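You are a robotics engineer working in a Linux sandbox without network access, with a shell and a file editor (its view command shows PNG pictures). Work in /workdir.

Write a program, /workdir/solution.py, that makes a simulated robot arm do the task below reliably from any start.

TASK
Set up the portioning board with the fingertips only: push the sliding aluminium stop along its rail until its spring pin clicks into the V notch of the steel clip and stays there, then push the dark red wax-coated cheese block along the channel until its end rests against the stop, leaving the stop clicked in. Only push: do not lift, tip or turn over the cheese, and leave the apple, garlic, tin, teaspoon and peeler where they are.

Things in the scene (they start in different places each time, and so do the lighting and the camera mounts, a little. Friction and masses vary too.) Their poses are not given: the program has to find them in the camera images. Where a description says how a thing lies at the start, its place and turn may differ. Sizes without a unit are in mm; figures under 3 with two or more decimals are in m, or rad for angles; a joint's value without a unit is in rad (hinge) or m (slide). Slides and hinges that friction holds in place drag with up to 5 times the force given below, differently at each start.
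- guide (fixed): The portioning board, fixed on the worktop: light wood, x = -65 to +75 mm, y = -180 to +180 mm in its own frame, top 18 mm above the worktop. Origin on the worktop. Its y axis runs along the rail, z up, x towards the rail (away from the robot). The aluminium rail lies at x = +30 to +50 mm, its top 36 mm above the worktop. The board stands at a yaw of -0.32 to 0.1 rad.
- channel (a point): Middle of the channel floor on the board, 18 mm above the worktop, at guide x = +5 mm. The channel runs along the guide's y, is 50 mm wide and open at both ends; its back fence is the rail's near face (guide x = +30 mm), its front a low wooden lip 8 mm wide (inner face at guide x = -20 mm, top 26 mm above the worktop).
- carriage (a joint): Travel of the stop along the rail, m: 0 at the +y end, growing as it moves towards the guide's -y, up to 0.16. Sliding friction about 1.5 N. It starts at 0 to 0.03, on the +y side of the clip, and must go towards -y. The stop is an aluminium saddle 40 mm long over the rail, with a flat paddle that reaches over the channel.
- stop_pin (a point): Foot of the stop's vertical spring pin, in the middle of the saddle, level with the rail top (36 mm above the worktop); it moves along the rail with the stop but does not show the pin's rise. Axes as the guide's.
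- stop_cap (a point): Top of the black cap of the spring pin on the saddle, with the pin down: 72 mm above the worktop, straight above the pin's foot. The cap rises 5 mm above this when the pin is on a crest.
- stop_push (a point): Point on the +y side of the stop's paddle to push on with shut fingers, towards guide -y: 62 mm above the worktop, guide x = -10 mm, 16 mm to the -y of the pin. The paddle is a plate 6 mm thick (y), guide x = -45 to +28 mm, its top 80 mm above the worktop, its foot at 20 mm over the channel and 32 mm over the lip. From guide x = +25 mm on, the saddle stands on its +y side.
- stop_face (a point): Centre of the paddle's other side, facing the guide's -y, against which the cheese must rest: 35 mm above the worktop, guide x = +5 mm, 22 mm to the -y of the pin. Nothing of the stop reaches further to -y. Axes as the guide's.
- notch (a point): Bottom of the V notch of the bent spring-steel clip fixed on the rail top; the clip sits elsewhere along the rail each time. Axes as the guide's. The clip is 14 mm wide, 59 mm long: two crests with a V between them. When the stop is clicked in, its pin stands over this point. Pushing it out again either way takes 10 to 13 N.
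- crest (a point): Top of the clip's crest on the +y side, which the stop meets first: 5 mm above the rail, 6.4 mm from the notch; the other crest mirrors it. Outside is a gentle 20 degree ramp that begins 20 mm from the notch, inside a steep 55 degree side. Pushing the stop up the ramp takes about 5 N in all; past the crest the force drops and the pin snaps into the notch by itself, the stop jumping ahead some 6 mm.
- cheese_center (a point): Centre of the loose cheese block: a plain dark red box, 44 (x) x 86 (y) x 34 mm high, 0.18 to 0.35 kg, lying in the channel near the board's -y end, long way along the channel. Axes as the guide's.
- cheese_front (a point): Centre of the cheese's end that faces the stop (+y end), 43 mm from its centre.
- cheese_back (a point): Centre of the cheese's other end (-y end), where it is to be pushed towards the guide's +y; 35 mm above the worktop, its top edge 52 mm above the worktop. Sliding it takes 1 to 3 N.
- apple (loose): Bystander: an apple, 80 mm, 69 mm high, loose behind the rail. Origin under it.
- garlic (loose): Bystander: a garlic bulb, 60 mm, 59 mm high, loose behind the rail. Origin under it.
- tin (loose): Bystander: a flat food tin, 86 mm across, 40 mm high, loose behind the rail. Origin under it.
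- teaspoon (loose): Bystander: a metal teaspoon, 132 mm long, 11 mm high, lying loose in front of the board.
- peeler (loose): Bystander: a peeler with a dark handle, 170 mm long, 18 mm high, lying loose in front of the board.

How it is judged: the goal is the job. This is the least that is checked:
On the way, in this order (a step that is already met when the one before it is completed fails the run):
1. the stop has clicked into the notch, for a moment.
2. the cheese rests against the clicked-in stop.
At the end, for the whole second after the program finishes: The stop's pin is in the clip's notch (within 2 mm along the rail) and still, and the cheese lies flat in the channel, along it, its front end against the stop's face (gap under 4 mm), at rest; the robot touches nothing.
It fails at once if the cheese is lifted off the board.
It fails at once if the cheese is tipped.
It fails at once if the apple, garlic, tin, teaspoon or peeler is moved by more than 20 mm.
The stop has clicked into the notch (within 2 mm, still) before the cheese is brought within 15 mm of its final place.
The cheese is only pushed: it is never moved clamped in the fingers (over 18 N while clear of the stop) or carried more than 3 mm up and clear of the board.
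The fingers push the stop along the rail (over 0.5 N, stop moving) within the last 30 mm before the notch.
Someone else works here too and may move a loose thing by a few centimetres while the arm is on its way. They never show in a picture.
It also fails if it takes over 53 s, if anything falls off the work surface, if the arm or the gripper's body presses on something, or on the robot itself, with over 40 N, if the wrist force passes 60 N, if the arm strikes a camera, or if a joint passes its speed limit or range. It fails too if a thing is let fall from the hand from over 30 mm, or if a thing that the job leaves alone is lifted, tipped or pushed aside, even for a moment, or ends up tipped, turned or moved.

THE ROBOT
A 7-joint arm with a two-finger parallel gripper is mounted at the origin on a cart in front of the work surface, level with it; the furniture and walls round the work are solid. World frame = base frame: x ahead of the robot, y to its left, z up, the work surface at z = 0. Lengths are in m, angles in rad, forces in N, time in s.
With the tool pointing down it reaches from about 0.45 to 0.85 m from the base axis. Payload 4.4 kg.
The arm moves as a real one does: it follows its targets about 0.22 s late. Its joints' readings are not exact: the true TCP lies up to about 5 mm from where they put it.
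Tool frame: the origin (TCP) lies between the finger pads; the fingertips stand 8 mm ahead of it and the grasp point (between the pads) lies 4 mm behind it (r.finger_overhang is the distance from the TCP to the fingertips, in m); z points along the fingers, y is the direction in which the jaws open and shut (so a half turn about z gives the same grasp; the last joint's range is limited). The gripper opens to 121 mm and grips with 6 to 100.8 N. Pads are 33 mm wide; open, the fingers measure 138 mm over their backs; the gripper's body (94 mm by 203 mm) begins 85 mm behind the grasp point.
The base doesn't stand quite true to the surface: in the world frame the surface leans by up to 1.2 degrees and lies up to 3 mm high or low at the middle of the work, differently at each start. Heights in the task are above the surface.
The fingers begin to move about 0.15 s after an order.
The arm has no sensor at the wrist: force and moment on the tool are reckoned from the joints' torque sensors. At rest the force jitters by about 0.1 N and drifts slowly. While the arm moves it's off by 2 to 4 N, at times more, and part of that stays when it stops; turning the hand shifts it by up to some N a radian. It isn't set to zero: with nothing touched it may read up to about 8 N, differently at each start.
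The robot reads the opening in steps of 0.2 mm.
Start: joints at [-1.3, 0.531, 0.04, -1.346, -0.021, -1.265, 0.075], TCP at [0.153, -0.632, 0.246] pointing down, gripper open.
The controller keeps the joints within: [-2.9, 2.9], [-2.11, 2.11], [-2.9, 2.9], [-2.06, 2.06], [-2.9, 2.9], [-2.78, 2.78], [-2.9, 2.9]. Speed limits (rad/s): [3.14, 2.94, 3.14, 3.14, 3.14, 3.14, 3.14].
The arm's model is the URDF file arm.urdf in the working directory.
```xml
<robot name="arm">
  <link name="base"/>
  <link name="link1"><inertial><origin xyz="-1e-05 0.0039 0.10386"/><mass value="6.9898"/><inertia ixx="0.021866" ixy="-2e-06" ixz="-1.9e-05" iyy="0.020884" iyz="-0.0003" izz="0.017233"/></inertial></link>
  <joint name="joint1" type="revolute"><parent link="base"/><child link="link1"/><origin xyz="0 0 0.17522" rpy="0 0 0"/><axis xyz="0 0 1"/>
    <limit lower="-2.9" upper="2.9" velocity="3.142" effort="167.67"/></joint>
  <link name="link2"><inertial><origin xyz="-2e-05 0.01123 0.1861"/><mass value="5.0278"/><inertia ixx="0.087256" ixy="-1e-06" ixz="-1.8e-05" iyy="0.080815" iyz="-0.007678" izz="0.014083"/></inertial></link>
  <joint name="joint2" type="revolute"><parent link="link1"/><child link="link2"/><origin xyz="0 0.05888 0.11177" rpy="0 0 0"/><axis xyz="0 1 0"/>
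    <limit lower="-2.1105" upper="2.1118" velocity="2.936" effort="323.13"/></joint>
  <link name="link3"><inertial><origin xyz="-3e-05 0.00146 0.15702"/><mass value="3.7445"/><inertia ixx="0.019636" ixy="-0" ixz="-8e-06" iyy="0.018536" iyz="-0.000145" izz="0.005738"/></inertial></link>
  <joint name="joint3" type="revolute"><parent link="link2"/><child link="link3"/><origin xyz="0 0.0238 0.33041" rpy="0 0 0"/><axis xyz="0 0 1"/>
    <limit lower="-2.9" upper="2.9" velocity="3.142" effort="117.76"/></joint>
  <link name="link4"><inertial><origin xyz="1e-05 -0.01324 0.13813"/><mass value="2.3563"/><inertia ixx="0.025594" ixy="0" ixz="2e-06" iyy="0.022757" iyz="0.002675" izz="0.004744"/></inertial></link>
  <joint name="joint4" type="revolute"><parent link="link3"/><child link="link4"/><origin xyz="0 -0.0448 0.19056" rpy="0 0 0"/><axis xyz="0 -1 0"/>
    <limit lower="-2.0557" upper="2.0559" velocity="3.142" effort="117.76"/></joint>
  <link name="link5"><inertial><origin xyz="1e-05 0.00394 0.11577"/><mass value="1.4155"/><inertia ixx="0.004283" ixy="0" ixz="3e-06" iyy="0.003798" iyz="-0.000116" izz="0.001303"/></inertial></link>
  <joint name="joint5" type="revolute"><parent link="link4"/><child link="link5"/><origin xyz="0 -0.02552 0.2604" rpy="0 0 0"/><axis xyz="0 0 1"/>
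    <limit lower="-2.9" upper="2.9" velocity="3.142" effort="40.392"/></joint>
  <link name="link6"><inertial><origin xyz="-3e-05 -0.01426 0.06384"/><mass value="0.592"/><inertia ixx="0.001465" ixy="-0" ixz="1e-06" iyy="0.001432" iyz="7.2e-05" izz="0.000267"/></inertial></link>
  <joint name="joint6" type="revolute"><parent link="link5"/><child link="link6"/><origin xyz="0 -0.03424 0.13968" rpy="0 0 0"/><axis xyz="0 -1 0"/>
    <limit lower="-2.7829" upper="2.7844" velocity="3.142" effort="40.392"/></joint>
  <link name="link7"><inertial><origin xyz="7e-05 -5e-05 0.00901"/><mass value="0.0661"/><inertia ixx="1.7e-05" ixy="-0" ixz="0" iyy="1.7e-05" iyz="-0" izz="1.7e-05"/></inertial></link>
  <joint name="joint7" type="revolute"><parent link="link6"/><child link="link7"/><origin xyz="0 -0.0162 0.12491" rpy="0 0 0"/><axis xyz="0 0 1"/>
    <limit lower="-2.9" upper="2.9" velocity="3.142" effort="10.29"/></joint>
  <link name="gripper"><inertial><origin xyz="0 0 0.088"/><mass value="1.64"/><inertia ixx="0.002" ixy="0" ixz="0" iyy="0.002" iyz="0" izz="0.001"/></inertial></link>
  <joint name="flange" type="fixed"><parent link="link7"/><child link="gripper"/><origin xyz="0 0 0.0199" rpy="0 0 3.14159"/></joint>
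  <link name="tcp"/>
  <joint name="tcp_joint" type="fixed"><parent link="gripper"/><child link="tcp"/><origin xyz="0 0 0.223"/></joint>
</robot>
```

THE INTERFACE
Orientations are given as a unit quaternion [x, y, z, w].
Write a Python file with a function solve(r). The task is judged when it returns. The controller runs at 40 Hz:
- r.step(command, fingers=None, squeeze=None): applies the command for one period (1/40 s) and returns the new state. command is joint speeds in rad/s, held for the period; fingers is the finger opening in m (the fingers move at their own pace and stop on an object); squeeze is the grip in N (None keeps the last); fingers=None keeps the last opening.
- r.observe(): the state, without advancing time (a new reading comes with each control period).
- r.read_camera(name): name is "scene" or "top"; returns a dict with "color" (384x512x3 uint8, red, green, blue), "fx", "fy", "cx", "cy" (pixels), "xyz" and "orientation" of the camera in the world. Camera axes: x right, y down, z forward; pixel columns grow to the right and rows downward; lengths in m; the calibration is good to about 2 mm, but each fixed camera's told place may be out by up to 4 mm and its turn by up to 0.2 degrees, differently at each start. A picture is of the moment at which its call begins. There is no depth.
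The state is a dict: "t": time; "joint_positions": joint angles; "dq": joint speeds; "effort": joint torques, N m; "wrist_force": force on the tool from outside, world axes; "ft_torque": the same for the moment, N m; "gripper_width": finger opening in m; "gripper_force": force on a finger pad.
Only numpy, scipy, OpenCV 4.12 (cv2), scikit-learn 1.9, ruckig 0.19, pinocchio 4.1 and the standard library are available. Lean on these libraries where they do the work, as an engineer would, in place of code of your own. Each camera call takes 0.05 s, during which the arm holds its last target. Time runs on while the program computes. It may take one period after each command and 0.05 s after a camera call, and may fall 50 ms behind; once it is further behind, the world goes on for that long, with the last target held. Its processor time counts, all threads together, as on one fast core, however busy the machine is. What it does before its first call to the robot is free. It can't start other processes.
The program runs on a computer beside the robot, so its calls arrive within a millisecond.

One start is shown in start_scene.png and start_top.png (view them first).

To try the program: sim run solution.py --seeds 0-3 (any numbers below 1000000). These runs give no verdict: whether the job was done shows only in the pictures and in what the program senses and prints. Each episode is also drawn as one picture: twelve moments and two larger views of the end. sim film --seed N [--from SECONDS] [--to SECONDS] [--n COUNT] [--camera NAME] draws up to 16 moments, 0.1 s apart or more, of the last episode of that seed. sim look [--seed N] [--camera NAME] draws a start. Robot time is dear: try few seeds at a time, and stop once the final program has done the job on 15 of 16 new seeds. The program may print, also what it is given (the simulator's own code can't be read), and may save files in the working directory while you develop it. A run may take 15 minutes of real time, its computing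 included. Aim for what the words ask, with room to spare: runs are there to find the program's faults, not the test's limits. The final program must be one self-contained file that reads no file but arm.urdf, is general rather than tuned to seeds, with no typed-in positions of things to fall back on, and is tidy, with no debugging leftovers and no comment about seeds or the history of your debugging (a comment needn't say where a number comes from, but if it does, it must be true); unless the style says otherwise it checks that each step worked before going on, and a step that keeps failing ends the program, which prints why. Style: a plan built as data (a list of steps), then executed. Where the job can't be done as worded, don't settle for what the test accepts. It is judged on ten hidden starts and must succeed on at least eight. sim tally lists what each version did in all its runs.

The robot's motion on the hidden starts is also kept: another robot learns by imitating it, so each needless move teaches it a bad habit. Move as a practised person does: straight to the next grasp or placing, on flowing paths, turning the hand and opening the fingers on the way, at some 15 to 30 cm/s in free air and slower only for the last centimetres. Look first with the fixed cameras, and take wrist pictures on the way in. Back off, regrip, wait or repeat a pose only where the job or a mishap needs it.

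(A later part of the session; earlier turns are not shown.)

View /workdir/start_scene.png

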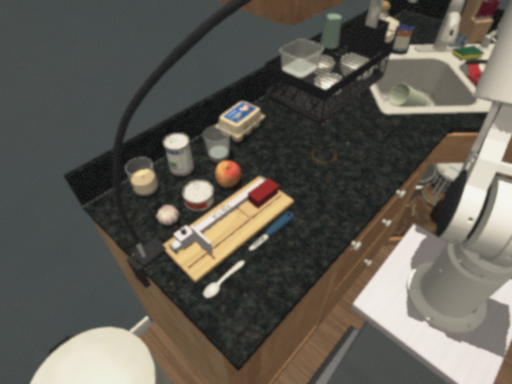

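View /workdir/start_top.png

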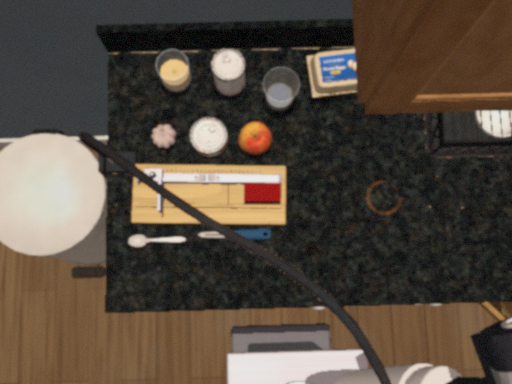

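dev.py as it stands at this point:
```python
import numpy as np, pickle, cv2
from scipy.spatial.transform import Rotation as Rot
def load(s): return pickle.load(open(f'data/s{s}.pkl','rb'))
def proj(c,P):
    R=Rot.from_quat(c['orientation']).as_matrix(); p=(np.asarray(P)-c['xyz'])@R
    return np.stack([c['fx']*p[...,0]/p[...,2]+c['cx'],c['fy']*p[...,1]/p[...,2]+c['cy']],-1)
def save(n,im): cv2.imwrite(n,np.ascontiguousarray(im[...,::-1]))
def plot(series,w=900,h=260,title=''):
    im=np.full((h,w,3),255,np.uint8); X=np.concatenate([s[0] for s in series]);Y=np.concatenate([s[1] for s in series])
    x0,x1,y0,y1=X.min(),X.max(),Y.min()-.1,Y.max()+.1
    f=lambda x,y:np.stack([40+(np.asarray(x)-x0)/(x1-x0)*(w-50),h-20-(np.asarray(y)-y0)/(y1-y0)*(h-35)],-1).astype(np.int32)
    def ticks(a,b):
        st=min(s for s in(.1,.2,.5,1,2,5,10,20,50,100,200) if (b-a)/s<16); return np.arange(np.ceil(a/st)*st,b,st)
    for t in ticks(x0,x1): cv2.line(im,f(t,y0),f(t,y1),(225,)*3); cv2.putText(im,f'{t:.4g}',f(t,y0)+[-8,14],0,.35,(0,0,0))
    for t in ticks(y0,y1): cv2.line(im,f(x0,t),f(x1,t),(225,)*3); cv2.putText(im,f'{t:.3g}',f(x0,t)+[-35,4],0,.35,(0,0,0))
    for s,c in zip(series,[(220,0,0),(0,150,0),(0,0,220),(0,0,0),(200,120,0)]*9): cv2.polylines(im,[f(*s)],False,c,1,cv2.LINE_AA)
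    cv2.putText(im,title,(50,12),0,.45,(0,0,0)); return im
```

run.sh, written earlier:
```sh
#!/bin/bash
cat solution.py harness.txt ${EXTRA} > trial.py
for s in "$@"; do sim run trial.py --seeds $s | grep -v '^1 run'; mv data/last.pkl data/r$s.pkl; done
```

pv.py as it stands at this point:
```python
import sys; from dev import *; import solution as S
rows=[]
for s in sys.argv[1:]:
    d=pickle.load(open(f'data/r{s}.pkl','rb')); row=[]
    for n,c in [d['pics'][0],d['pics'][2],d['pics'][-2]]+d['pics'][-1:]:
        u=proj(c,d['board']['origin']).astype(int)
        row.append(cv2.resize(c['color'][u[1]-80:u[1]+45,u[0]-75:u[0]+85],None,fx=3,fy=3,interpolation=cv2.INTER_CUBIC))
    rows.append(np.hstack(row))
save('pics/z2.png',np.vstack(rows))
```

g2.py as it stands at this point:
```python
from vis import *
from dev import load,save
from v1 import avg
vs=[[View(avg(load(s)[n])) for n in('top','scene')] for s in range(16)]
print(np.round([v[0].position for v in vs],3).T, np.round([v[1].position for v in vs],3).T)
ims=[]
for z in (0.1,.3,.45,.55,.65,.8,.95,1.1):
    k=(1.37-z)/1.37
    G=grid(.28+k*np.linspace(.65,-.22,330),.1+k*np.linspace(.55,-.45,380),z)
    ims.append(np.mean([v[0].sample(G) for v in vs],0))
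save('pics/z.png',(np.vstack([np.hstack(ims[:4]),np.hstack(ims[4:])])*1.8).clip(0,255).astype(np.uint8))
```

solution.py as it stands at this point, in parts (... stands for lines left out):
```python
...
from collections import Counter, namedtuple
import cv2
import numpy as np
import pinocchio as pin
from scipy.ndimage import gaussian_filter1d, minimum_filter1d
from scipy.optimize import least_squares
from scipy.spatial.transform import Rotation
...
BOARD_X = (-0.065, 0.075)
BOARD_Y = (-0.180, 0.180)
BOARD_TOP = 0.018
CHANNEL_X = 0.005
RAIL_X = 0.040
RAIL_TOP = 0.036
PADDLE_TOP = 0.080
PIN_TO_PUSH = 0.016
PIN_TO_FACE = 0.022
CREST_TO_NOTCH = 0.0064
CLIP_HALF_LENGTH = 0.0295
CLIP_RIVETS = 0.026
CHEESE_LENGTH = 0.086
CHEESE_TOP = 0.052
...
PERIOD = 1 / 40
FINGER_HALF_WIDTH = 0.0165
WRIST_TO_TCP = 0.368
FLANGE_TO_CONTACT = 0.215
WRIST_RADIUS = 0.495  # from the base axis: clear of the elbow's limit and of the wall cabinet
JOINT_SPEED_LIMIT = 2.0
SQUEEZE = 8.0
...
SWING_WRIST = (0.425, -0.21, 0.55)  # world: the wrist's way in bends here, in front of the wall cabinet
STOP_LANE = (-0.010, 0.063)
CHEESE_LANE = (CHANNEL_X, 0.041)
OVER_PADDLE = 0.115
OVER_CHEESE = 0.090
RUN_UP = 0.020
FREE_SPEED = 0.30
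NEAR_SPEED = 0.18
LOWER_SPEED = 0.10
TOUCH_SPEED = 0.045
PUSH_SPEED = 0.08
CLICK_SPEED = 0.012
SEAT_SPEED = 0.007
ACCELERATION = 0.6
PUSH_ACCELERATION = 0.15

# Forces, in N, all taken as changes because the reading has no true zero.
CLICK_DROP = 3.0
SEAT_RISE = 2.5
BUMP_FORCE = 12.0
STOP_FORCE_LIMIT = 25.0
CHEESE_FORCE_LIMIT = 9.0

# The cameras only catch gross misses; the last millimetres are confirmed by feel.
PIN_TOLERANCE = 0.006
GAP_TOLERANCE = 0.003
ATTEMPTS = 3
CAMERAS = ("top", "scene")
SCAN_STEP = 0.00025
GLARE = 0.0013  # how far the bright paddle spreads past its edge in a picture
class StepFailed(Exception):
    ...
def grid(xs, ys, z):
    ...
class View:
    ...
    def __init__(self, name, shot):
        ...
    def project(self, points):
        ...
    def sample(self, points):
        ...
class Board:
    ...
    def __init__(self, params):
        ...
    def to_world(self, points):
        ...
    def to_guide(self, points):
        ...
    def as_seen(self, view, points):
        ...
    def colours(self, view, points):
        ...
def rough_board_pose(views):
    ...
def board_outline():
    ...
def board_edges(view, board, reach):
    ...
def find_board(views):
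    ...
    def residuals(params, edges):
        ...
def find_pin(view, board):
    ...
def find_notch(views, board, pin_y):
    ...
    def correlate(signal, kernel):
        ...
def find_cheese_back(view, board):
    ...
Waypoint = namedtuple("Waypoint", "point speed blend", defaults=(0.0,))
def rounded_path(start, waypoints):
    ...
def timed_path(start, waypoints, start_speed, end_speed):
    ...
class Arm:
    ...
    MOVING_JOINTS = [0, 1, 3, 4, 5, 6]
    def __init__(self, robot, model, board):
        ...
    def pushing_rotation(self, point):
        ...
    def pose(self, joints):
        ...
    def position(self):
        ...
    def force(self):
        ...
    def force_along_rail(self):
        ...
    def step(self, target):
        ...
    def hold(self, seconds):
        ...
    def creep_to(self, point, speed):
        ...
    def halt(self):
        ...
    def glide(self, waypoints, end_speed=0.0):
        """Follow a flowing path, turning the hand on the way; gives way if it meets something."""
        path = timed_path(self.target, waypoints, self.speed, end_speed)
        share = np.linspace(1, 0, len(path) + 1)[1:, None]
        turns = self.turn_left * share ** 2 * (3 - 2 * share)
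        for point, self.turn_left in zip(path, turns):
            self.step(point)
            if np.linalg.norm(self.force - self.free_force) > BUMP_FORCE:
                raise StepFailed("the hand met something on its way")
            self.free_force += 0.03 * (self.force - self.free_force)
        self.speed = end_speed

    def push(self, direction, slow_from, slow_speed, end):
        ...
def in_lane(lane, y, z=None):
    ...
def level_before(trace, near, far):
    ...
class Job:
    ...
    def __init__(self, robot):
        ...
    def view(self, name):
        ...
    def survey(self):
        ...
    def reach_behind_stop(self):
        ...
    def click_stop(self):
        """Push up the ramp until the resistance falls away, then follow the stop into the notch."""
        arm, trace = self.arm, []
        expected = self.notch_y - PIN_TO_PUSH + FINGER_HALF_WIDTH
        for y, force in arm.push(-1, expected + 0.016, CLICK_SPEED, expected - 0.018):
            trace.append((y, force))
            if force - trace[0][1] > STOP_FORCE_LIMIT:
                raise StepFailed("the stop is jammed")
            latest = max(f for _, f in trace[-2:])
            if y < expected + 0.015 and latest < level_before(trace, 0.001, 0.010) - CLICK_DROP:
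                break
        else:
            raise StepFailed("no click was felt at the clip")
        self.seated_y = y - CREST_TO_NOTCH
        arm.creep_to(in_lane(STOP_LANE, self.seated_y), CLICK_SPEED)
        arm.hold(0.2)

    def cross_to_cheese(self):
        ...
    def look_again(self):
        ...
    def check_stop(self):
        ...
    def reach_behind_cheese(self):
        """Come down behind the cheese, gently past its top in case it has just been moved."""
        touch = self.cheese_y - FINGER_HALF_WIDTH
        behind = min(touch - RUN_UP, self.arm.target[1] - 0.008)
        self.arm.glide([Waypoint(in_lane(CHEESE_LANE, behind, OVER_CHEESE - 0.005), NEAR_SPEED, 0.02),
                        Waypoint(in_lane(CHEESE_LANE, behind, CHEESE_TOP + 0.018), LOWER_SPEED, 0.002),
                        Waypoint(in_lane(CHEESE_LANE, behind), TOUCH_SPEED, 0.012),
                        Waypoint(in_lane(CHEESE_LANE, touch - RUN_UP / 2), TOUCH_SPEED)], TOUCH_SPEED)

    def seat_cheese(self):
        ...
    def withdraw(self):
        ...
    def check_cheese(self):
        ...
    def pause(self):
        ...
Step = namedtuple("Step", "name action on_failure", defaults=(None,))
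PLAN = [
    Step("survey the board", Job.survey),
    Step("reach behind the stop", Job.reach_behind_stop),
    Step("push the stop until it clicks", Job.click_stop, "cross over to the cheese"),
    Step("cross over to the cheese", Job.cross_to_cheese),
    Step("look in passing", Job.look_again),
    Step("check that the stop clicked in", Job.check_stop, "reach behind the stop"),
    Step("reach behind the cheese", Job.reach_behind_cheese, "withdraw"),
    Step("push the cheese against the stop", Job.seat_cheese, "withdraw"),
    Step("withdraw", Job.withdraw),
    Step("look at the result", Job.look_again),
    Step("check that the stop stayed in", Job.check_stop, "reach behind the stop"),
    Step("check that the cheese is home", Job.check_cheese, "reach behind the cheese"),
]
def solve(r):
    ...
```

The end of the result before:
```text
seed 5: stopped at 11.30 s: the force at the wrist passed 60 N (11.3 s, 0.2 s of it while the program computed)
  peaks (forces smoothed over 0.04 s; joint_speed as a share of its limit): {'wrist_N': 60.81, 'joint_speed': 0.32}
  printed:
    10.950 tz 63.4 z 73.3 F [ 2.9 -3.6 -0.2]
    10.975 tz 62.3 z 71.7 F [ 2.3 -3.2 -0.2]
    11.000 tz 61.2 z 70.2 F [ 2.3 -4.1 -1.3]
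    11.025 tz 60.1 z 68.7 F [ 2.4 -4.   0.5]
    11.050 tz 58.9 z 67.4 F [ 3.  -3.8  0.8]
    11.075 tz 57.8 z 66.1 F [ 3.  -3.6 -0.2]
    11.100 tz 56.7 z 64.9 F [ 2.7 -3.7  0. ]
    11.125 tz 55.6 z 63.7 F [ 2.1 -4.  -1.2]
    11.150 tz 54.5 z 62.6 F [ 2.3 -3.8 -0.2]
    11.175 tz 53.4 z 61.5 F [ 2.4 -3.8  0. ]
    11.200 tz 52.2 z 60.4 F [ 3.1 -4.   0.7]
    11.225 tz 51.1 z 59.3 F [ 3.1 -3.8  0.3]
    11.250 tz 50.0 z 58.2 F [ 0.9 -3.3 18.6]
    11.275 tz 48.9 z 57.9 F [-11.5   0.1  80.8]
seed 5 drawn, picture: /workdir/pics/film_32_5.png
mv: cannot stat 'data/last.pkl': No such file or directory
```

```bash
cd /workdir; python - <<'E'
s=open('solution.py').read()
def rep(a,b):
    global s
    assert a in s,a
    s=s.replace(a,b)
rep('''                        Waypoint(in_lane(CHEESE_LANE, behind, CHEESE_TOP + 0.018), LOWER_SPEED, 0.002),
                        Waypoint(in_lane(CHEESE_LANE, behind), TOUCH_SPEED, 0.012),
''','''                        Waypoint(in_lane(CHEESE_LANE, behind), LOWER_SPEED, 0.012),
''')
rep("TOUCH_SPEED = 0.045","TOUCH_SPEED = 0.05")
rep('''        """Come down behind the cheese, gently past its top in case it has just been moved."""
''','')
rep("BUMP_FORCE = 12.0","BUMP_FORCE = 15.0")
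rep("gives way if it meets something","fails if it meets something")
open('solution.py','w').write(s)
E
cat > fault.txt <<'E'
_n={'s':0}
_cs=Job.click_stop
def _bad_click(j):
    _n['s']+=1
    if _n['s']==1:
        for _ in j.arm.push(-1,j.notch_y+.02,.012,j.notch_y+.011): pass
        j.arm.hold(.2); return
    _cs(j); j.cheese_y+=.035
PLAN[2]=_wrap(PLAN[2]._replace(action=_bad_click))
E
cat > fault3.txt <<'E'
def _sv(j): Job.survey(j); j.cheese_y+=.035
PLAN[0]=_wrap(PLAN[0]._replace(action=_sv))
E
EXTRA=fault.txt ./run.sh 5; EXTRA=fault3.txt ./run.sh 6; python - <<'E'
from dev import *
o=[]
for s in (3,5,6):
    d=pickle.load(open(f'data/r{s}.pkl','rb')); L=d['log']; v=np.linalg.norm(L[2:,4:7]-L[:-2,4:7],axis=1)/(L[2:,0]-L[:-2,0])
    print(s,[(n,{k:round(x*1e3,1) for k,x in e.items()}) for n,_,e in d['ev'] if n[:4] in('look','surv')].__repr__().replace('np.float64',''), 'grip',L[:,-1].max())
    m=L[:,5]>-.24
    o.append(np.hstack([plot([(L[1:-1,0],v*100)],h=300,title='cm/s'),plot([(L[m,5]*1e3,L[m,6]*1e3),(L[m,2]*1e3,L[m,3]*1e3)],h=300,title='z vs y')]))
save('pics/z.png',np.vstack(o))
E
python pv.py 5 6
```

View /workdir/pics/z.png

View /workdir/pics/z2.png

```text
seed 5: ran (19.62 s, 0.2 s of it while the program computed)
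  peaks (forces smoothed over 0.04 s; joint_speed as a share of its limit): {'wrist_N': 13.79, 'joint_speed': 0.32}
  printed:
    Failed to check that the stop clicked in: the stop is +18 mm from the notch.
    The stop is clicked in and the cheese rests against it.
seed 5 drawn, picture: /workdir/pics/film_33_5.png
seed 6: ran (14.83 s, 0.23 s of it while the program computed)
  peaks (forces smoothed over 0.04 s; joint_speed as a share of its limit): {'wrist_N': 12.1, 'joint_speed': 0.33}
  printed:
    The stop is clicked in and the cheese rests against it.
seed 6 drawn, picture: /workdir/pics/film_34_6.png
3 [('survey the board', {'pin': (130.0), 'notch': (17.5), 'cheese': (-167.0), 'seated': (18.0)}), ('look in passing', {'pin': (17.5), 'notch': (17.5), 'cheese': (-164.5), 'seated': (14.7)}), ('look at the result', {'pin': (17.8), 'notch': (17.5), 'cheese': (-84.5), 'seated': (14.7)})] grip 6.596361643173054
5 [('survey the board', {'pin': (132.3), 'notch': (13.5), 'cheese': (-141.0), 'seated': (14.0)}), ('look in passing', {'pin': (31.6), 'notch': (13.5), 'cheese': (-141.0), 'seated': (14.0)}), ('look in passing', {'pin': (10.8), 'notch': (13.5), 'cheese': (-141.0), 'seated': (8.7)}), ('look at the result', {'pin': (12.3), 'notch': (13.5), 'cheese': (-91.0), 'seated': (8.7)})] grip 7.016239146600469
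6 [('survey the board', {'pin': (124.6), 'notch': (30.8), 'cheese': (-133.0), 'seated': (31.3)}), ('look in passing', {'pin': (29.8), 'notch': (30.8), 'cheese': (-168.0), 'seated': (26.4)}), ('look at the result', {'pin': (28.3), 'notch': (30.8), 'cheese': (-74.0), 'seated': (26.4)})] grip 6.104039474198544
```

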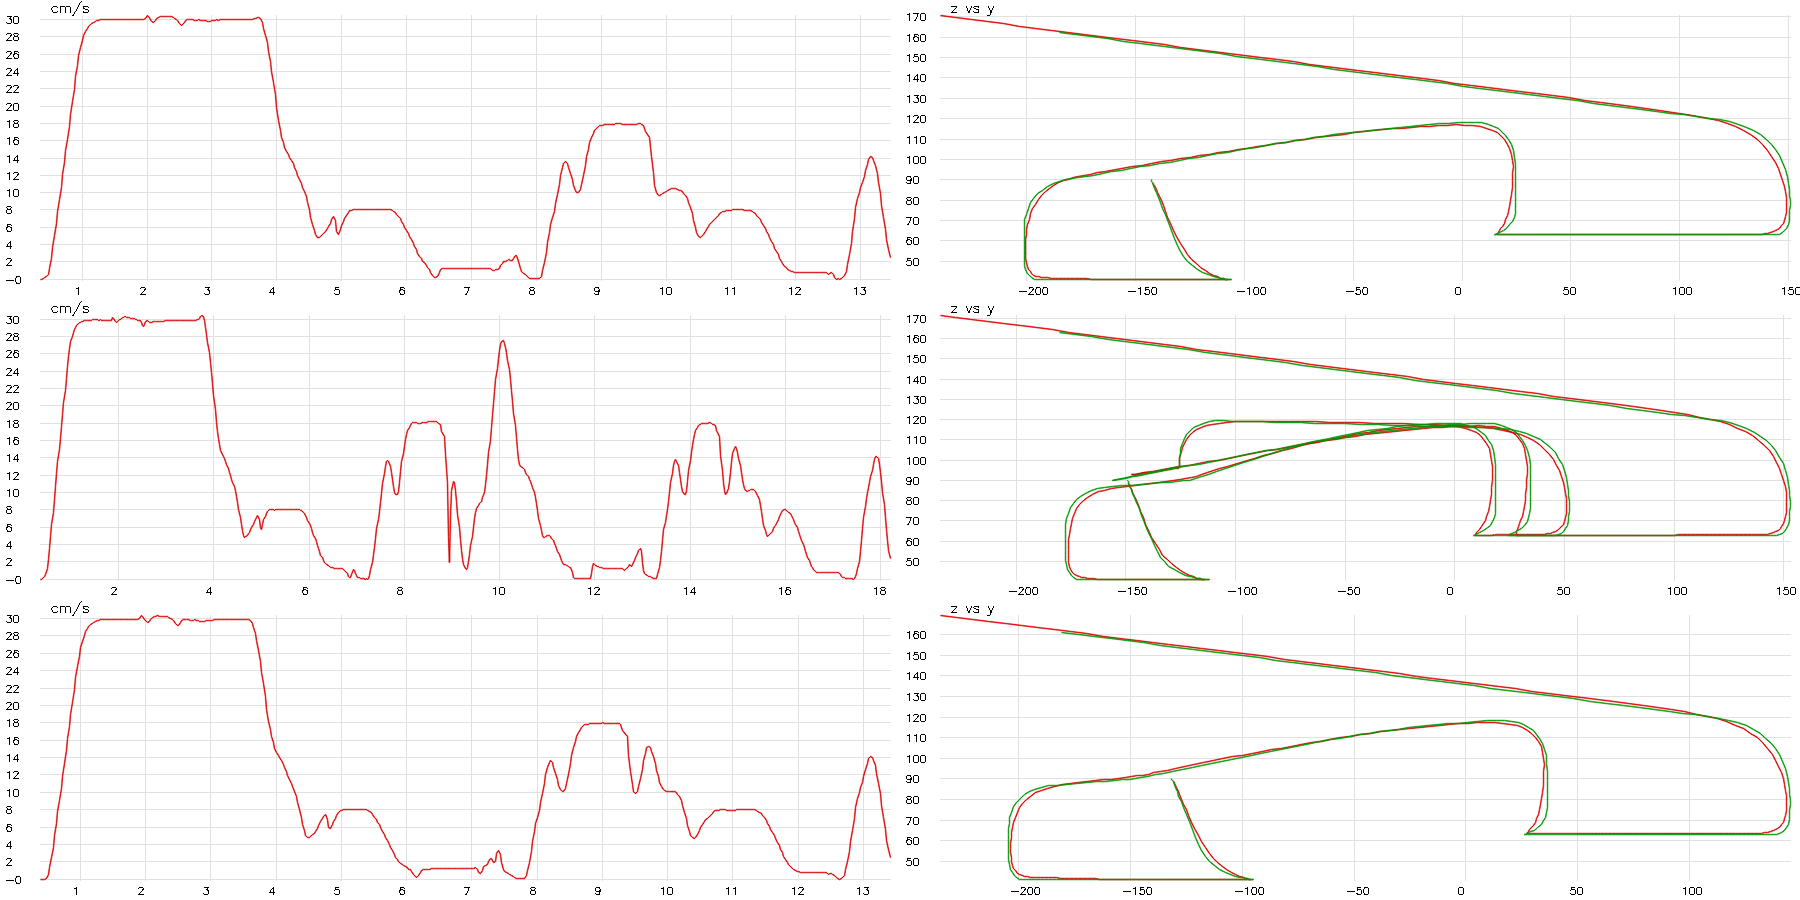

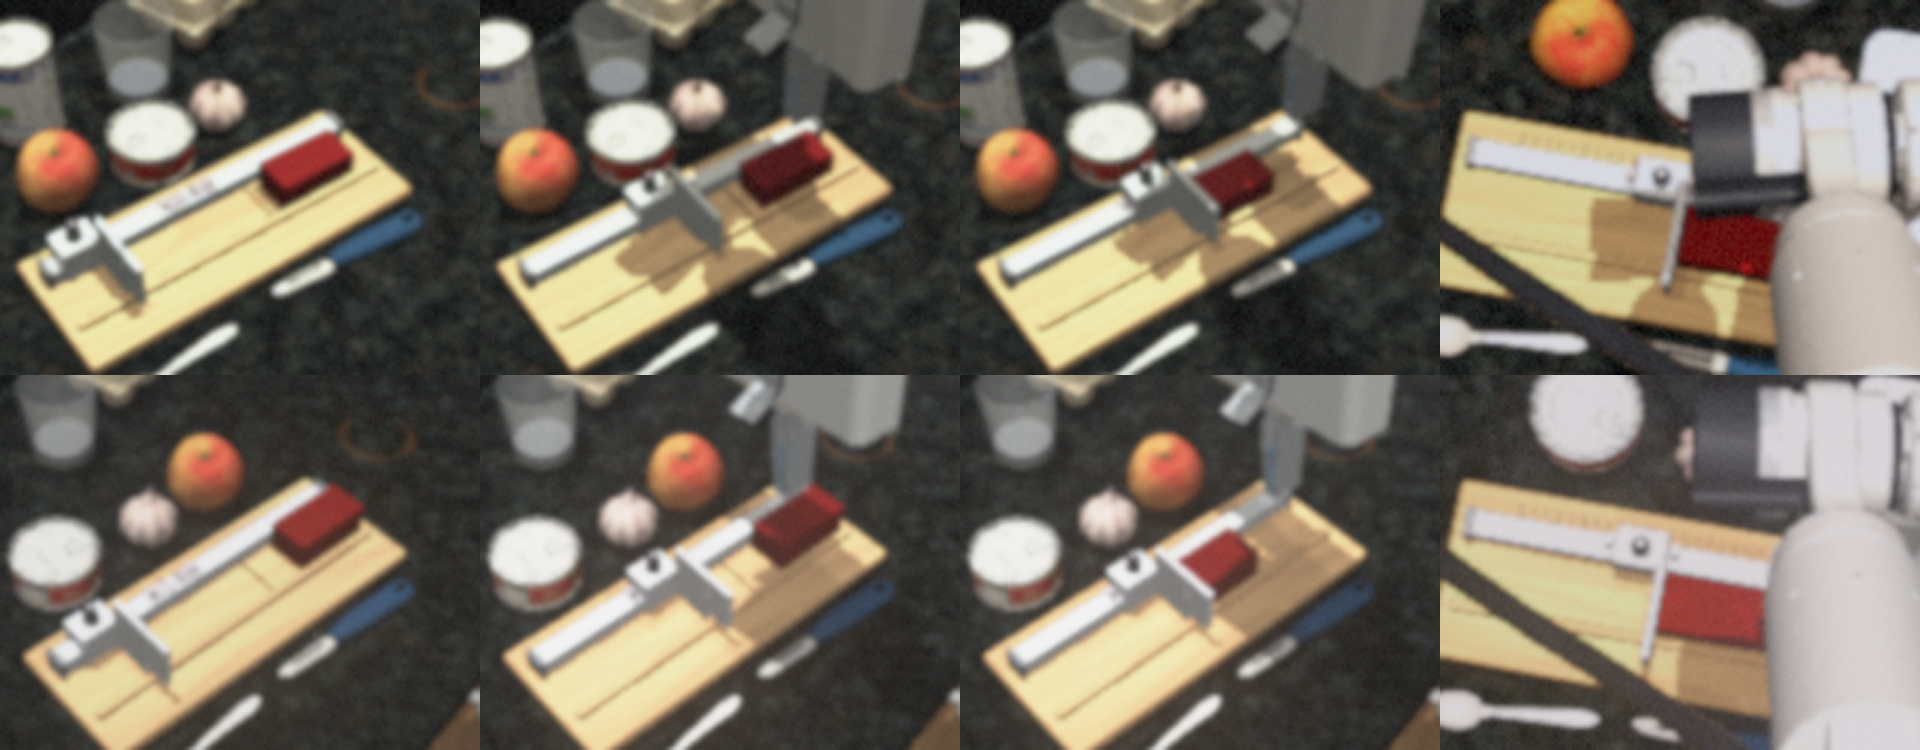

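```bash
cd /workdir; sed -i 's/if y < expected + 0.015 and/if y < expected + 0.012 and/' solution.py; python - <<'E'
from dev import *; import solution as S
for s in '0 1b 9 2 3 8 11 14 5 6'.split():
    d=pickle.load(open(f'data/r{s}.pkl','rb')); L=d['log']; ev=d['ev']; o=s
    for i,(n,k,v) in enumerate(ev):
        if not n.startswith('push'): continue
        X=L[ev[i-1][1]:k]; sg=1 if 'clicks' in n else -1; tr=list(zip(X[:,5],sg*X[:,10]))
        if sg>0:
            st=np.array([S.level_before(tr[:j+1],.001,.01)-max(f for _,f in tr[max(j-1,0):j+1]) for j in range(len(tr))])
            pre=X[:,5]>v['seated']+.010; o+=f' | drop before crest {np.nanmax(st[pre]):.1f} at crest {np.nanmax(st):.1f}'
        else:
            st=np.array([min(f for _,f in tr[max(j-1,0):j+1])-S.level_before(tr[:j+1],.002,.02) for j in range(len(tr))])
            pre=(X[:,5]<X[-1,5]-.0012); w=X[:,5]>X[-1,5]-.01; o+=f' | rise before contact {np.nanmax(st[pre&w]):.1f} (anywhere {np.nanmax(st[pre]):.1f})'
    print(o)
E
sed -n 1,75p solution.py; sed -n '/^class Arm/,/^def in_lane/p' solution.py; awk 'length>120' solution.py
```

```text
0 | drop before crest 1.0 at crest 7.8 | rise before contact 0.7 (anywhere 0.7)
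1b | drop before crest 0.5 at crest 6.3 | rise before contact 0.6 (anywhere 1.4)
9 | drop before crest 0.3 at crest 6.7 | rise before contact 0.5 (anywhere 1.6)
2 | drop before crest 0.4 at crest 6.2 | rise before contact 0.3 (anywhere 1.4)
3 | drop before crest 0.8 at crest 8.5 | rise before contact 0.2 (anywhere 0.9)
8 | drop before crest 0.4 at crest 9.0 | rise before contact 0.5 (anywhere 1.7)
11 | drop before crest 0.4 at crest 7.5 | rise before contact 0.1 (anywhere 1.0)
14 | drop before crest 0.6 at crest 6.4 | rise before contact 0.4 (anywhere 1.1)
5 | drop before crest 1.2 at crest 1.2 | drop before crest 0.9 at crest 8.6 | rise before contact 0.6 (anywhere 1.6)
6 | drop before crest 1.0 at crest 10.3 | rise before contact 0.7 (anywhere 1.5)
"""Set up the portioning board: click the stop into its notch, then push the cheese against it.

The fixed cameras give the board, the stop, the clip and the cheese. Both pushes are made with the
edge of the shut fingers and end on feel: the force drops as the pin passes the clip's crest, and
rises as the cheese meets the stop. Lengths are in m and, unless named world, in the guide's frame.
"""
from collections import Counter, namedtuple

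import cv2
import numpy as np
import pinocchio as pin
from scipy.ndimage import gaussian_filter1d, minimum_filter1d
from scipy.optimize import least_squares
from scipy.spatial.transform import Rotation

# The board and what is on it.
BOARD_X = (-0.065, 0.075)
BOARD_Y = (-0.180, 0.180)
BOARD_TOP = 0.018
CHANNEL_X = 0.005
RAIL_X = 0.040
RAIL_TOP = 0.036
PADDLE_TOP = 0.080
PIN_TO_PUSH = 0.016
PIN_TO_FACE = 0.022
CREST_TO_NOTCH = 0.0064
CLIP_HALF_LENGTH = 0.0295
CLIP_RIVETS = 0.026
CHEESE_LENGTH = 0.086
CHEESE_TOP = 0.052

# The robot.
PERIOD = 1 / 40
FINGER_HALF_WIDTH = 0.0165
WRIST_TO_TCP = 0.368
FLANGE_TO_CONTACT = 0.215
WRIST_RADIUS = 0.495  # from the base axis: clear of the elbow's limit and of the wall cabinet
JOINT_SPEED_LIMIT = 2.0
SQUEEZE = 8.0

# The motion. Lanes are the TCP's (x, z) while it pushes.
SWING_WRIST = (0.425, -0.21, 0.55)  # world: the wrist's way in bends here, in front of the wall cabinet
STOP_LANE = (-0.010, 0.063)
CHEESE_LANE = (CHANNEL_X, 0.041)
OVER_PADDLE = 0.115
OVER_CHEESE = 0.090
RUN_UP = 0.020
FREE_SPEED = 0.30
NEAR_SPEED = 0.18
LOWER_SPEED = 0.10
TOUCH_SPEED = 0.05
PUSH_SPEED = 0.08
CLICK_SPEED = 0.012
SEAT_SPEED = 0.007
ACCELERATION = 0.6
PUSH_ACCELERATION = 0.15

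# Forces, in N, all taken as changes because the reading has no true zero.
CLICK_DROP = 3.0
SEAT_RISE = 2.5
BUMP_FORCE = 15.0
STOP_FORCE_LIMIT = 25.0
CHEESE_FORCE_LIMIT = 9.0

# The cameras only catch gross misses; the last millimetres are confirmed by feel.
PIN_TOLERANCE = 0.006
GAP_TOLERANCE = 0.003
ATTEMPTS = 3

CAMERAS = ("top", "scene")
SCAN_STEP = 0.00025
GLARE = 0.0013  # how far the bright paddle spreads past its edge in a picture


class StepFailed(Exception):
class Arm:
    """Cartesian control of the shut hand in the guide's frame."""

    MOVING_JOINTS = [0, 1, 3, 4, 5, 6]

    def __init__(self, robot, model, board):
        self.robot, self.board = robot, board
        self.model, self.data, self.frame = model, model.createData(), model.getFrameId("tcp")
        self.state = robot.observe()
        self.joints = np.array(self.state["joint_positions"])
        self.target, self.rotation = self.pose(self.joints)
        self.turn_left = pin.log3(self.rotation @ self.pushing_rotation(self.target).T)
        self.speed = 0.0
        self.free_force = self.force

    def pushing_rotation(self, point):
        """Fingers edge-on to the rail, leaning across it to keep the wrist near WRIST_RADIUS.

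        The board may lie too close to reach with an upright hand, and the cabinet hangs over its -y end.
        """
        base = self.board.to_guide(np.zeros(3))
        aside = np.clip(point[1] - base[1], -0.25, 0)
        across = np.clip(point[0], STOP_LANE[0], CHEESE_LANE[0]) - base[0]
        lean = np.arcsin((np.sqrt(WRIST_RADIUS ** 2 - aside ** 2) - across) / WRIST_TO_TCP)
        return pin.exp3(np.array([0, lean, 0])) @ np.array([[0, -1, 0], [-1, 0, 0], [0, 0, -1]])

    def pose(self, joints):
        pin.framesForwardKinematics(self.model, self.data, np.asarray(joints))
        tcp = self.data.oMf[self.frame]
        return self.board.to_guide(tcp.translation), self.board.rotation.T @ tcp.rotation

    @property
    def position(self):
        return self.pose(self.state["joint_positions"])[0]

    @property
    def force(self):
        return self.state["wrist_force"] @ self.board.rotation

    @property
    def force_along_rail(self):
        """Force on the fingertips along y: the mean of the force read and what the moment implies."""
        moment = self.state["ft_torque"] @ self.board.rotation
        return (self.force[1] + moment @ np.cross(self.rotation[:, 2], [0, 1, 0]) / FLANGE_TO_CONTACT) / 2

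    def step(self, target):
        """Command one period towards a TCP target."""
        self.rotation = pin.exp3(self.turn_left) @ self.pushing_rotation(target)
        joints = self.joints.copy()
        for _ in range(3):
            position, rotation = self.pose(joints)
            error = np.array([target - position, pin.log3(self.rotation @ rotation.T)]) @ self.board.rotation.T
            jacobian = pin.computeFrameJacobian(self.model, self.data, joints, self.frame, pin.LOCAL_WORLD_ALIGNED)
            joints[self.MOVING_JOINTS] += np.linalg.solve(jacobian[:, self.MOVING_JOINTS], error.ravel())
        if np.any(joints < self.model.lowerPositionLimit) or np.any(joints > self.model.upperPositionLimit):
            raise StepFailed("the path leaves the joints' range")
        command = (joints - self.joints) / PERIOD
        command /= max(1.0, abs(command).max() / JOINT_SPEED_LIMIT)
        self.state = self.robot.step(command, fingers=0.0, squeeze=SQUEEZE)
        self.joints += command * PERIOD
        self.target = np.array(target)

    def hold(self, seconds):
        self.speed = 0.0
        for _ in range(round(seconds / PERIOD)):
            self.step(self.target)

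    def creep_to(self, point, speed):
        """Move the target a short way in a straight line, at a steady speed."""
        periods = int(np.linalg.norm(point - self.target) / (speed * PERIOD)) + 1
        for target in np.linspace(self.target, point, periods + 1)[1:]:
            self.step(target)

    def halt(self):
        """Give up the lead that the target has over the hand, so that the hand goes no further."""
        self.speed = 0.0
        self.step(self.position)

    def glide(self, waypoints, end_speed=0.0):
        """Follow a flowing path, turning the hand on the way; fails if it meets something."""
        path = timed_path(self.target, waypoints, self.speed, end_speed)
        share = np.linspace(1, 0, len(path) + 1)[1:, None]
        turns = self.turn_left * share ** 2 * (3 - 2 * share)
        for point, self.turn_left in zip(path, turns):
            self.step(point)
            if np.linalg.norm(self.force - self.free_force) > BUMP_FORCE:
                raise StepFailed("the hand met something on its way")
            self.free_force += 0.03 * (self.force - self.free_force)
        self.speed = end_speed

    def push(self, direction, slow_from, slow_speed, end):
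        """Advance along y up to end, slowly beyond slow_from; yields the hand's y and the resistance."""
        while direction * (end - self.target[1]) > 0:
            room = max(direction * (slow_from - self.target[1]), 0)
            self.speed = min(PUSH_SPEED, self.speed + PUSH_ACCELERATION * PERIOD,
                             np.sqrt(slow_speed ** 2 + 2 * PUSH_ACCELERATION * room))
            self.step(self.target + [0, direction * self.speed * PERIOD, 0])
            yield self.position[1], -direction * self.force_along_rail


# ---------------------------------------------------------------- the job

def in_lane(lane, y, z=None):
```

```bash
cd /workdir; sed -i 's/turn_left/turn_to_go/g' solution.py; sim run solution.py --seeds 1000-1007
```

```text
seed 1000: ran (14.0 s, 0.17 s of it while the program computed)
  peaks (forces smoothed over 0.04 s; joint_speed as a share of its limit): {'wrist_N': 12.78, 'joint_speed': 0.35}
  printed:
    The stop is clicked in and the cheese rests against it.
seed 1001: ran (14.27 s, 0.19 s of it while the program computed)
  peaks (forces smoothed over 0.04 s; joint_speed as a share of its limit): {'wrist_N': 13.72, 'joint_speed': 0.31}
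  printed:
    The stop is clicked in and the cheese rests against it.
seed 1002: ran (14.58 s, 0.21 s of it while the program computed)
  peaks (forces smoothed over 0.04 s; joint_speed as a share of its limit): {'wrist_N': 13.43, 'joint_speed': 0.33}
  printed:
    The stop is clicked in and the cheese rests against it.
seed 1003: ran (14.34 s, 0.22 s of it while the program computed)
  peaks (forces smoothed over 0.04 s; joint_speed as a share of its limit): {'wrist_N': 9.87, 'joint_speed': 0.32}
  printed:
    The stop is clicked in and the cheese rests against it.
seed 1004: ran (14.46 s, 0.18 s of it while the program computed)
  peaks (forces smoothed over 0.04 s; joint_speed as a share of its limit): {'wrist_N': 12.53, 'joint_speed': 0.33}
  printed:
    The stop is clicked in and the cheese rests against it.
seed 1005: ran (14.14 s, 0.17 s of it while the program computed)
  peaks (forces smoothed over 0.04 s; joint_speed as a share of its limit): {'wrist_N': 13.43, 'joint_speed': 0.32}
  printed:
    The stop is clicked in and the cheese rests against it.
seed 1006: ran (14.64 s, 0.17 s of it while the program computed)
  peaks (forces smoothed over 0.04 s; joint_speed as a share of its limit): {'wrist_N': 10.15, 'joint_speed': 0.33}
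  printed:
    The stop is clicked in and the cheese rests against it.
seed 1007: ran (14.58 s, 0.18 s of it while the program computed)
  peaks (forces smoothed over 0.04 s; joint_speed as a share of its limit): {'wrist_N': 11.27, 'joint_speed': 0.34}
  printed:
    The stop is clicked in and the cheese rests against it.
seed 1000 drawn, picture: /workdir/pics/film_42_1000.png
seed 1001 drawn, picture: /workdir/pics/film_42_1001.png
seed 1002 drawn, picture: /workdir/pics/film_42_1002.png
seed 1003 drawn, picture: /workdir/pics/film_42_1003.png
seed 1004 drawn, picture: /workdir/pics/film_42_1004.png
seed 1005 drawn, picture: /workdir/pics/film_42_1005.png
seed 1006 drawn, picture: /workdir/pics/film_42_1006.png
seed 1007 drawn, picture: /workdir/pics/film_42_1007.png
8 run
```

```bash
cd /workdir; sim run solution.py --seeds 1008-1015 | grep -v drawn; python - <<'E'
import cv2,glob,numpy as np
for h,rng in enumerate((range(1000,1008),range(1008,1016))):
    t=[]
    for s in rng:
        im=cv2.imread(glob.glob(f'pics/film_*_{s}.png')[0]); z=lambda a,f:cv2.resize(a,(330,260),interpolation=cv2.INTER_CUBIC)
        a=np.hstack([z(im[85:185,70:200],1),z(im[845:1045,740:1000],1),z(im[830:980,200:390],1)]); cv2.putText(a,str(s),(5,15),0,.5,(0,255,255)); t.append(a)
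    cv2.imwrite(f'pics/end{h}.png',np.vstack([np.hstack(t[i:i+2]) for i in range(0,8,2)]))
E
```

View /workdir/pics/end0.png

View /workdir/pics/end1.png

```text
seed 1008: ran (14.47 s, 0.19 s of it while the program computed)
  peaks (forces smoothed over 0.04 s; joint_speed as a share of its limit): {'wrist_N': 13.73, 'joint_speed': 0.3}
  printed:
    The stop is clicked in and the cheese rests against it.
seed 1009: ran (15.28 s, 0.21 s of it while the program computed)
  peaks (forces smoothed over 0.04 s; joint_speed as a share of its limit): {'wrist_N': 12.37, 'joint_speed': 0.33}
  printed:
    The stop is clicked in and the cheese rests against it.
seed 1010: ran (14.38 s, 0.18 s of it while the program computed)
  peaks (forces smoothed over 0.04 s; joint_speed as a share of its limit): {'wrist_N': 12.8, 'joint_speed': 0.29}
  printed:
    The stop is clicked in and the cheese rests against it.
seed 1011: ran (14.47 s, 0.2 s of it while the program computed)
  peaks (forces smoothed over 0.04 s; joint_speed as a share of its limit): {'wrist_N': 14.21, 'joint_speed': 0.34}
  printed:
    The stop is clicked in and the cheese rests against it.
seed 1012: ran (14.44 s, 0.17 s of it while the program computed)
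  peaks (forces smoothed over 0.04 s; joint_speed as a share of its limit): {'wrist_N': 14.81, 'joint_speed': 0.29}
  printed:
    The stop is clicked in and the cheese rests against it.
seed 1013: ran (13.96 s, 0.18 s of it while the program computed)
  peaks (forces smoothed over 0.04 s; joint_speed as a share of its limit): {'wrist_N': 10.3, 'joint_speed': 0.33}
  printed:
    The stop is clicked in and the cheese rests against it.
seed 1014: ran (14.52 s, 0.2 s of it while the program computed)
  peaks (forces smoothed over 0.04 s; joint_speed as a share of its limit): {'wrist_N': 13.88, 'joint_speed': 0.29}
  printed:
    The stop is clicked in and the cheese rests against it.
seed 1015: ran (14.37 s, 0.19 s of it while the program computed)
  peaks (forces smoothed over 0.04 s; joint_speed as a share of its limit): {'wrist_N': 10.67, 'joint_speed': 0.35}
  printed:
    The stop is clicked in and the cheese rests against it.
8 run
```

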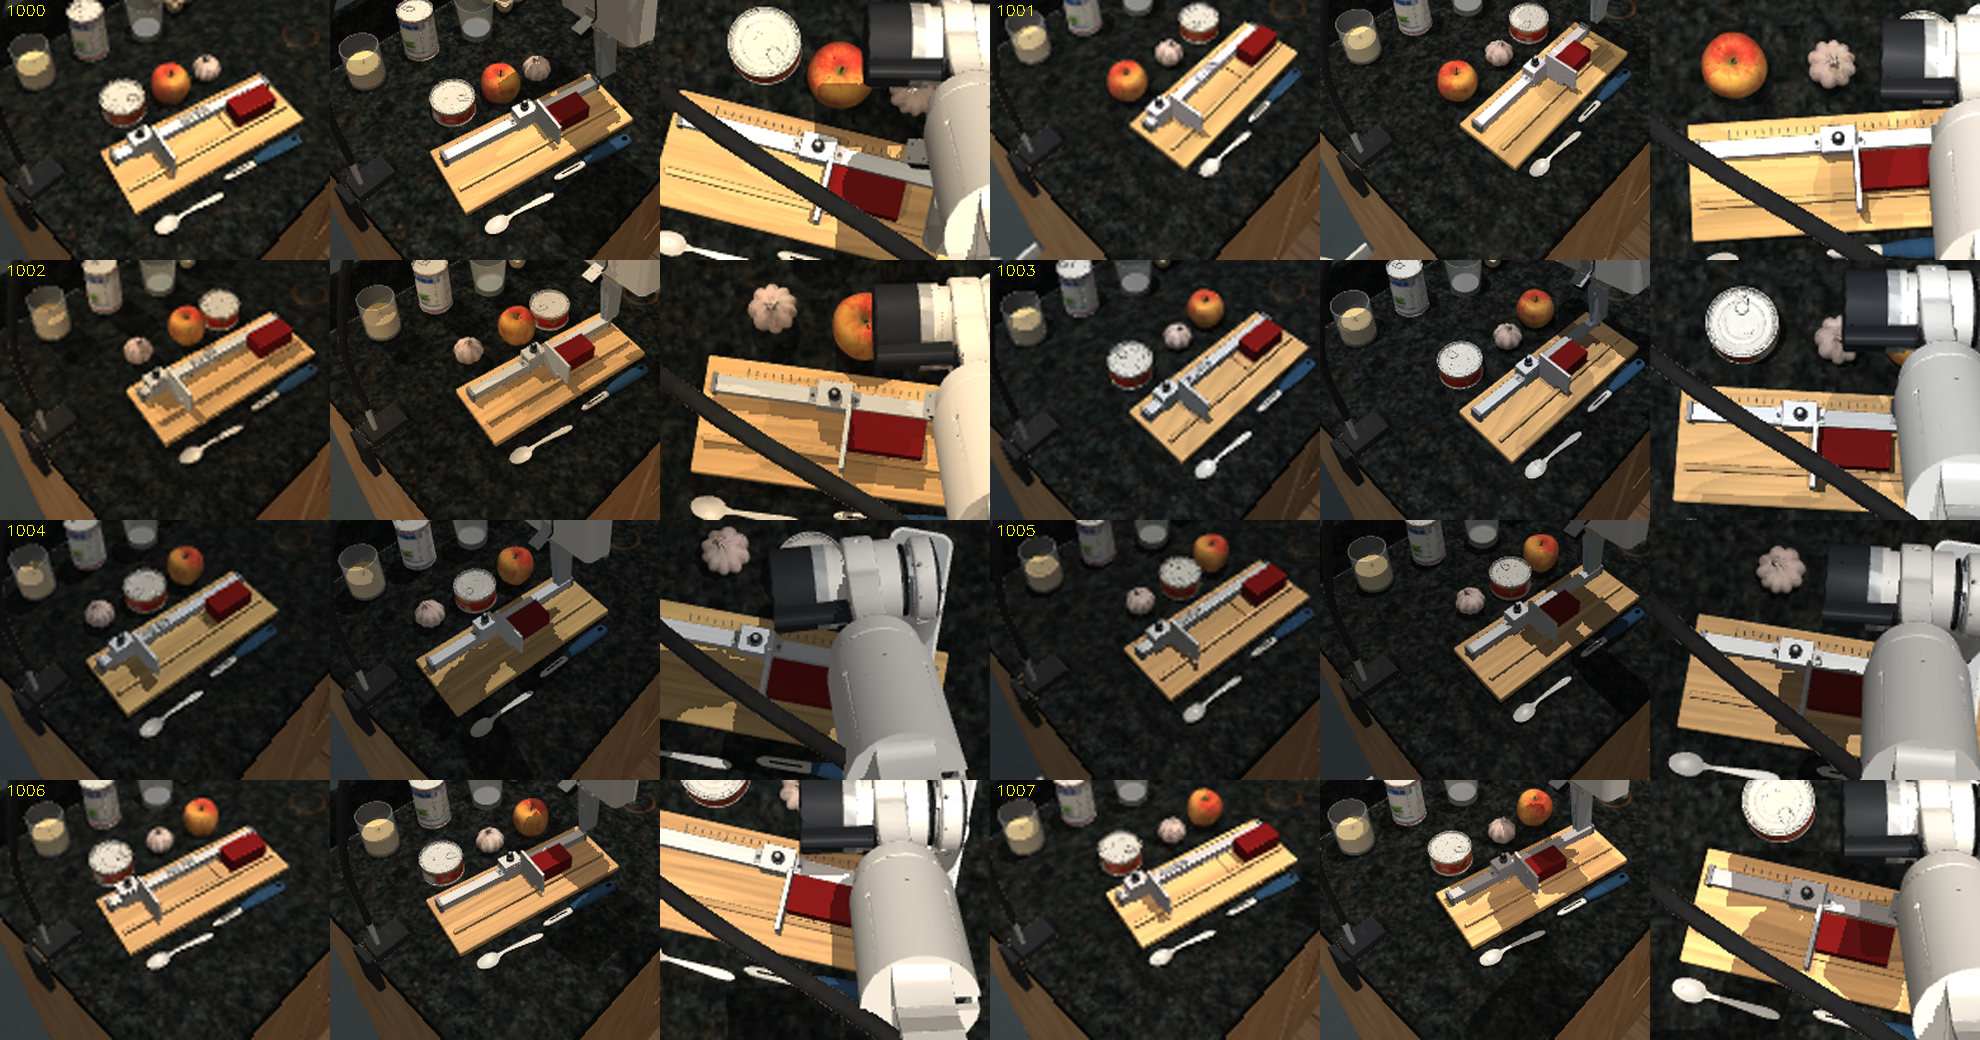

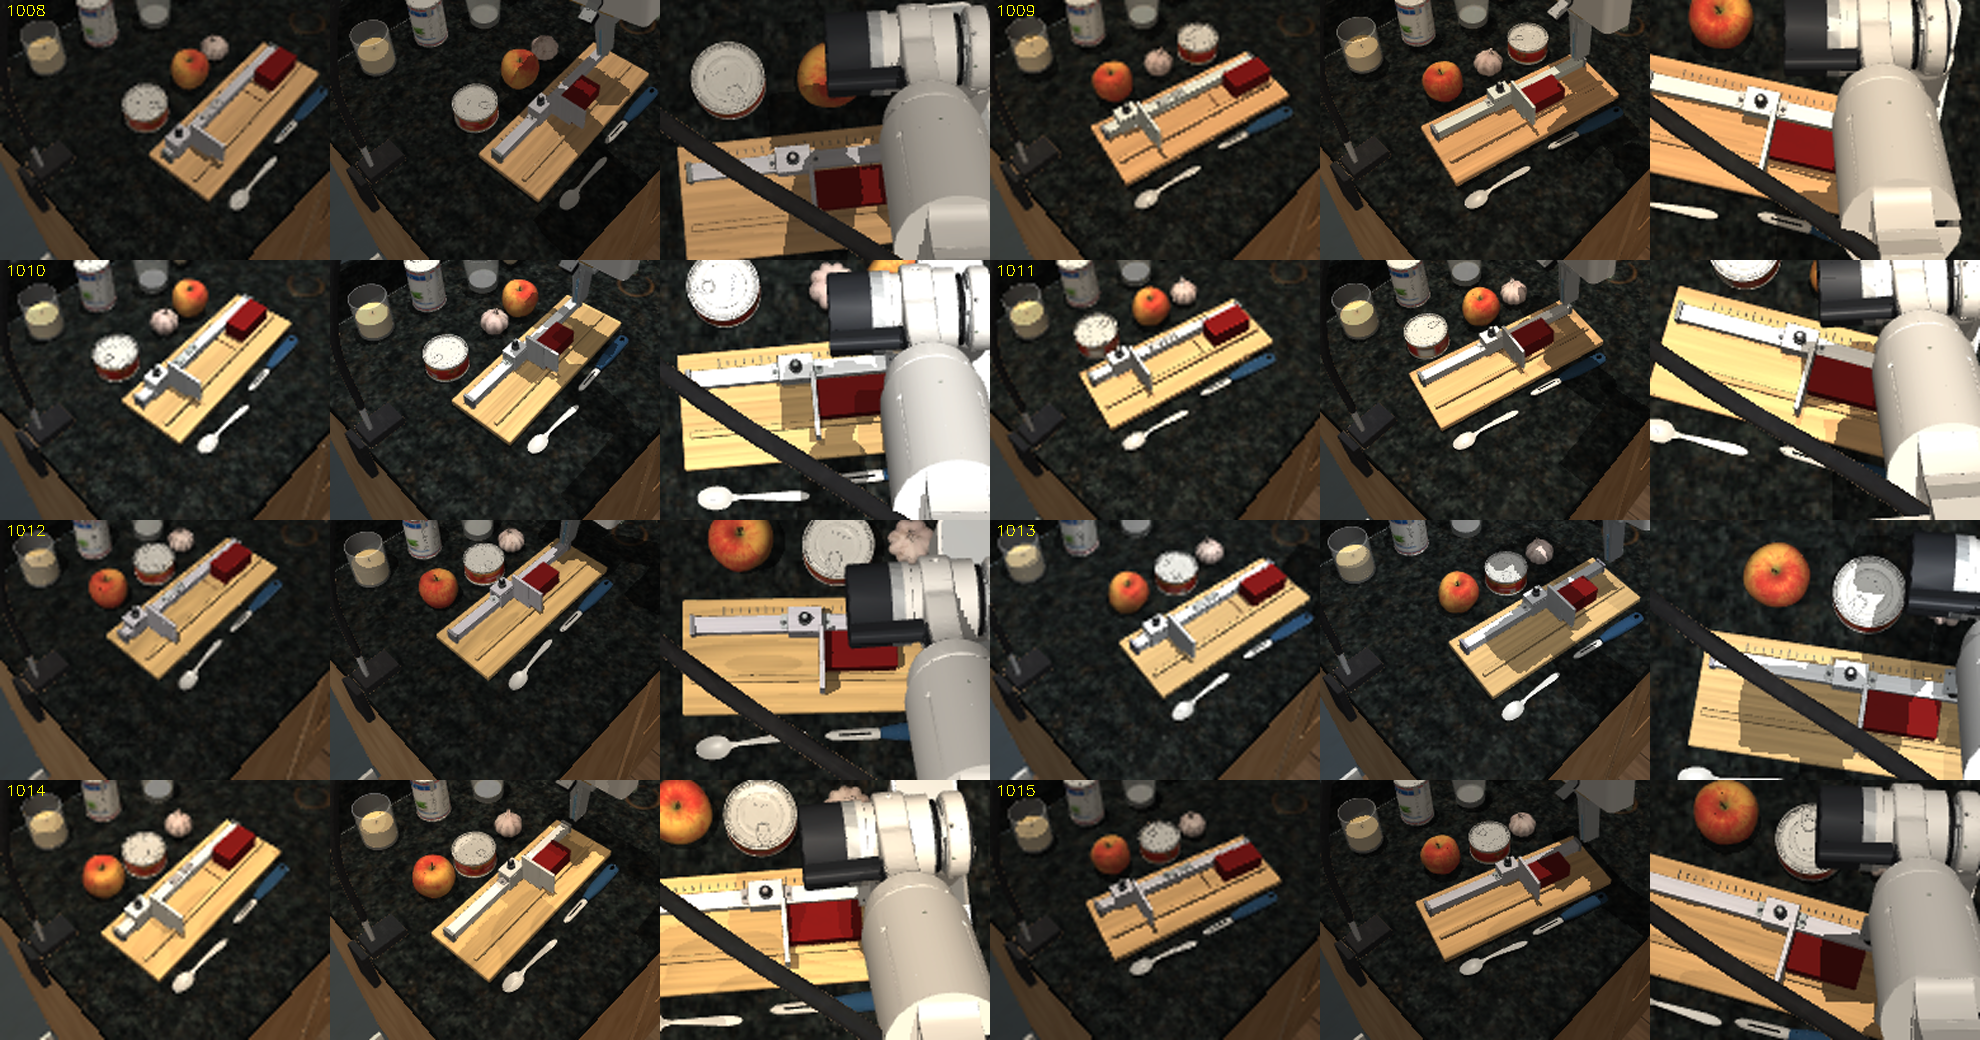

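```bash
cd /workdir; mkdir -p /tmp/dev; mv data *.txt run.sh /tmp/dev; for f in *.py; do [ $f != solution.py ] && mv $f /tmp/dev; done; rm -rf __pycache__; ls; grep -n -i "seed\|dbg\|pickle" solution.py; sim tally
```

```text
arm.urdf
pics
solution.py
start_scene.png
start_top.png
version 1, grab.py: 2 runs, on seeds 0-1; peak wrist force 0 N, highest fall 0 mm, largest shift of a thing to be left alone 0 mm
version 2, grab.py: 17 runs, on seeds 0-15; peak wrist force 0 N, highest fall 0 mm, largest shift of a thing to be left alone 0 mm
version 3, e1.py: 1 runs, on seeds 13; peak wrist force 11 N, highest fall 0 mm, largest shift of a thing to be left alone 0 mm
version 4, trial.py: 3 runs, on seeds 0-1,9; peak wrist force 14 N, highest fall 0 mm, largest shift of a thing to be left alone 0 mm
version 5, trial.py: 1 runs, on seeds 1; peak wrist force 20 N, highest fall 0 mm, largest shift of a thing to be left alone 0 mm
version 6, trial.py: 5 runs, on seeds 2-3,8,11,14; peak wrist force 13 N, highest fall 0 mm, largest shift of a thing to be left alone 0 mm
version 7, trial.py: 1 runs, on seeds 5; peak wrist force 61 N, highest fall 0 mm, largest shift of a thing to be left alone 0 mm
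version 8, trial.py: 1 runs, on seeds 5; peak wrist force 61 N, highest fall 0 mm, largest shift of a thing to be left alone 0 mm
version 9, trial.py: 1 runs, on seeds 5; peak wrist force 61 N, highest fall 0 mm, largest shift of a thing to be left alone 0 mm
version 10, trial.py: 1 runs, on seeds 5; peak wrist force 14 N, highest fall 0 mm, largest shift of a thing to be left alone 0 mm
version 11, trial.py: 1 runs, on seeds 6; peak wrist force 12 N, highest fall 0 mm, largest shift of a thing to be left alone 0 mm
version 12, solution.py as it stands: 16 runs, on seeds 1000-1015; peak wrist force 15 N, highest fall 0 mm, largest shift of a thing to be left alone 0 mm
```

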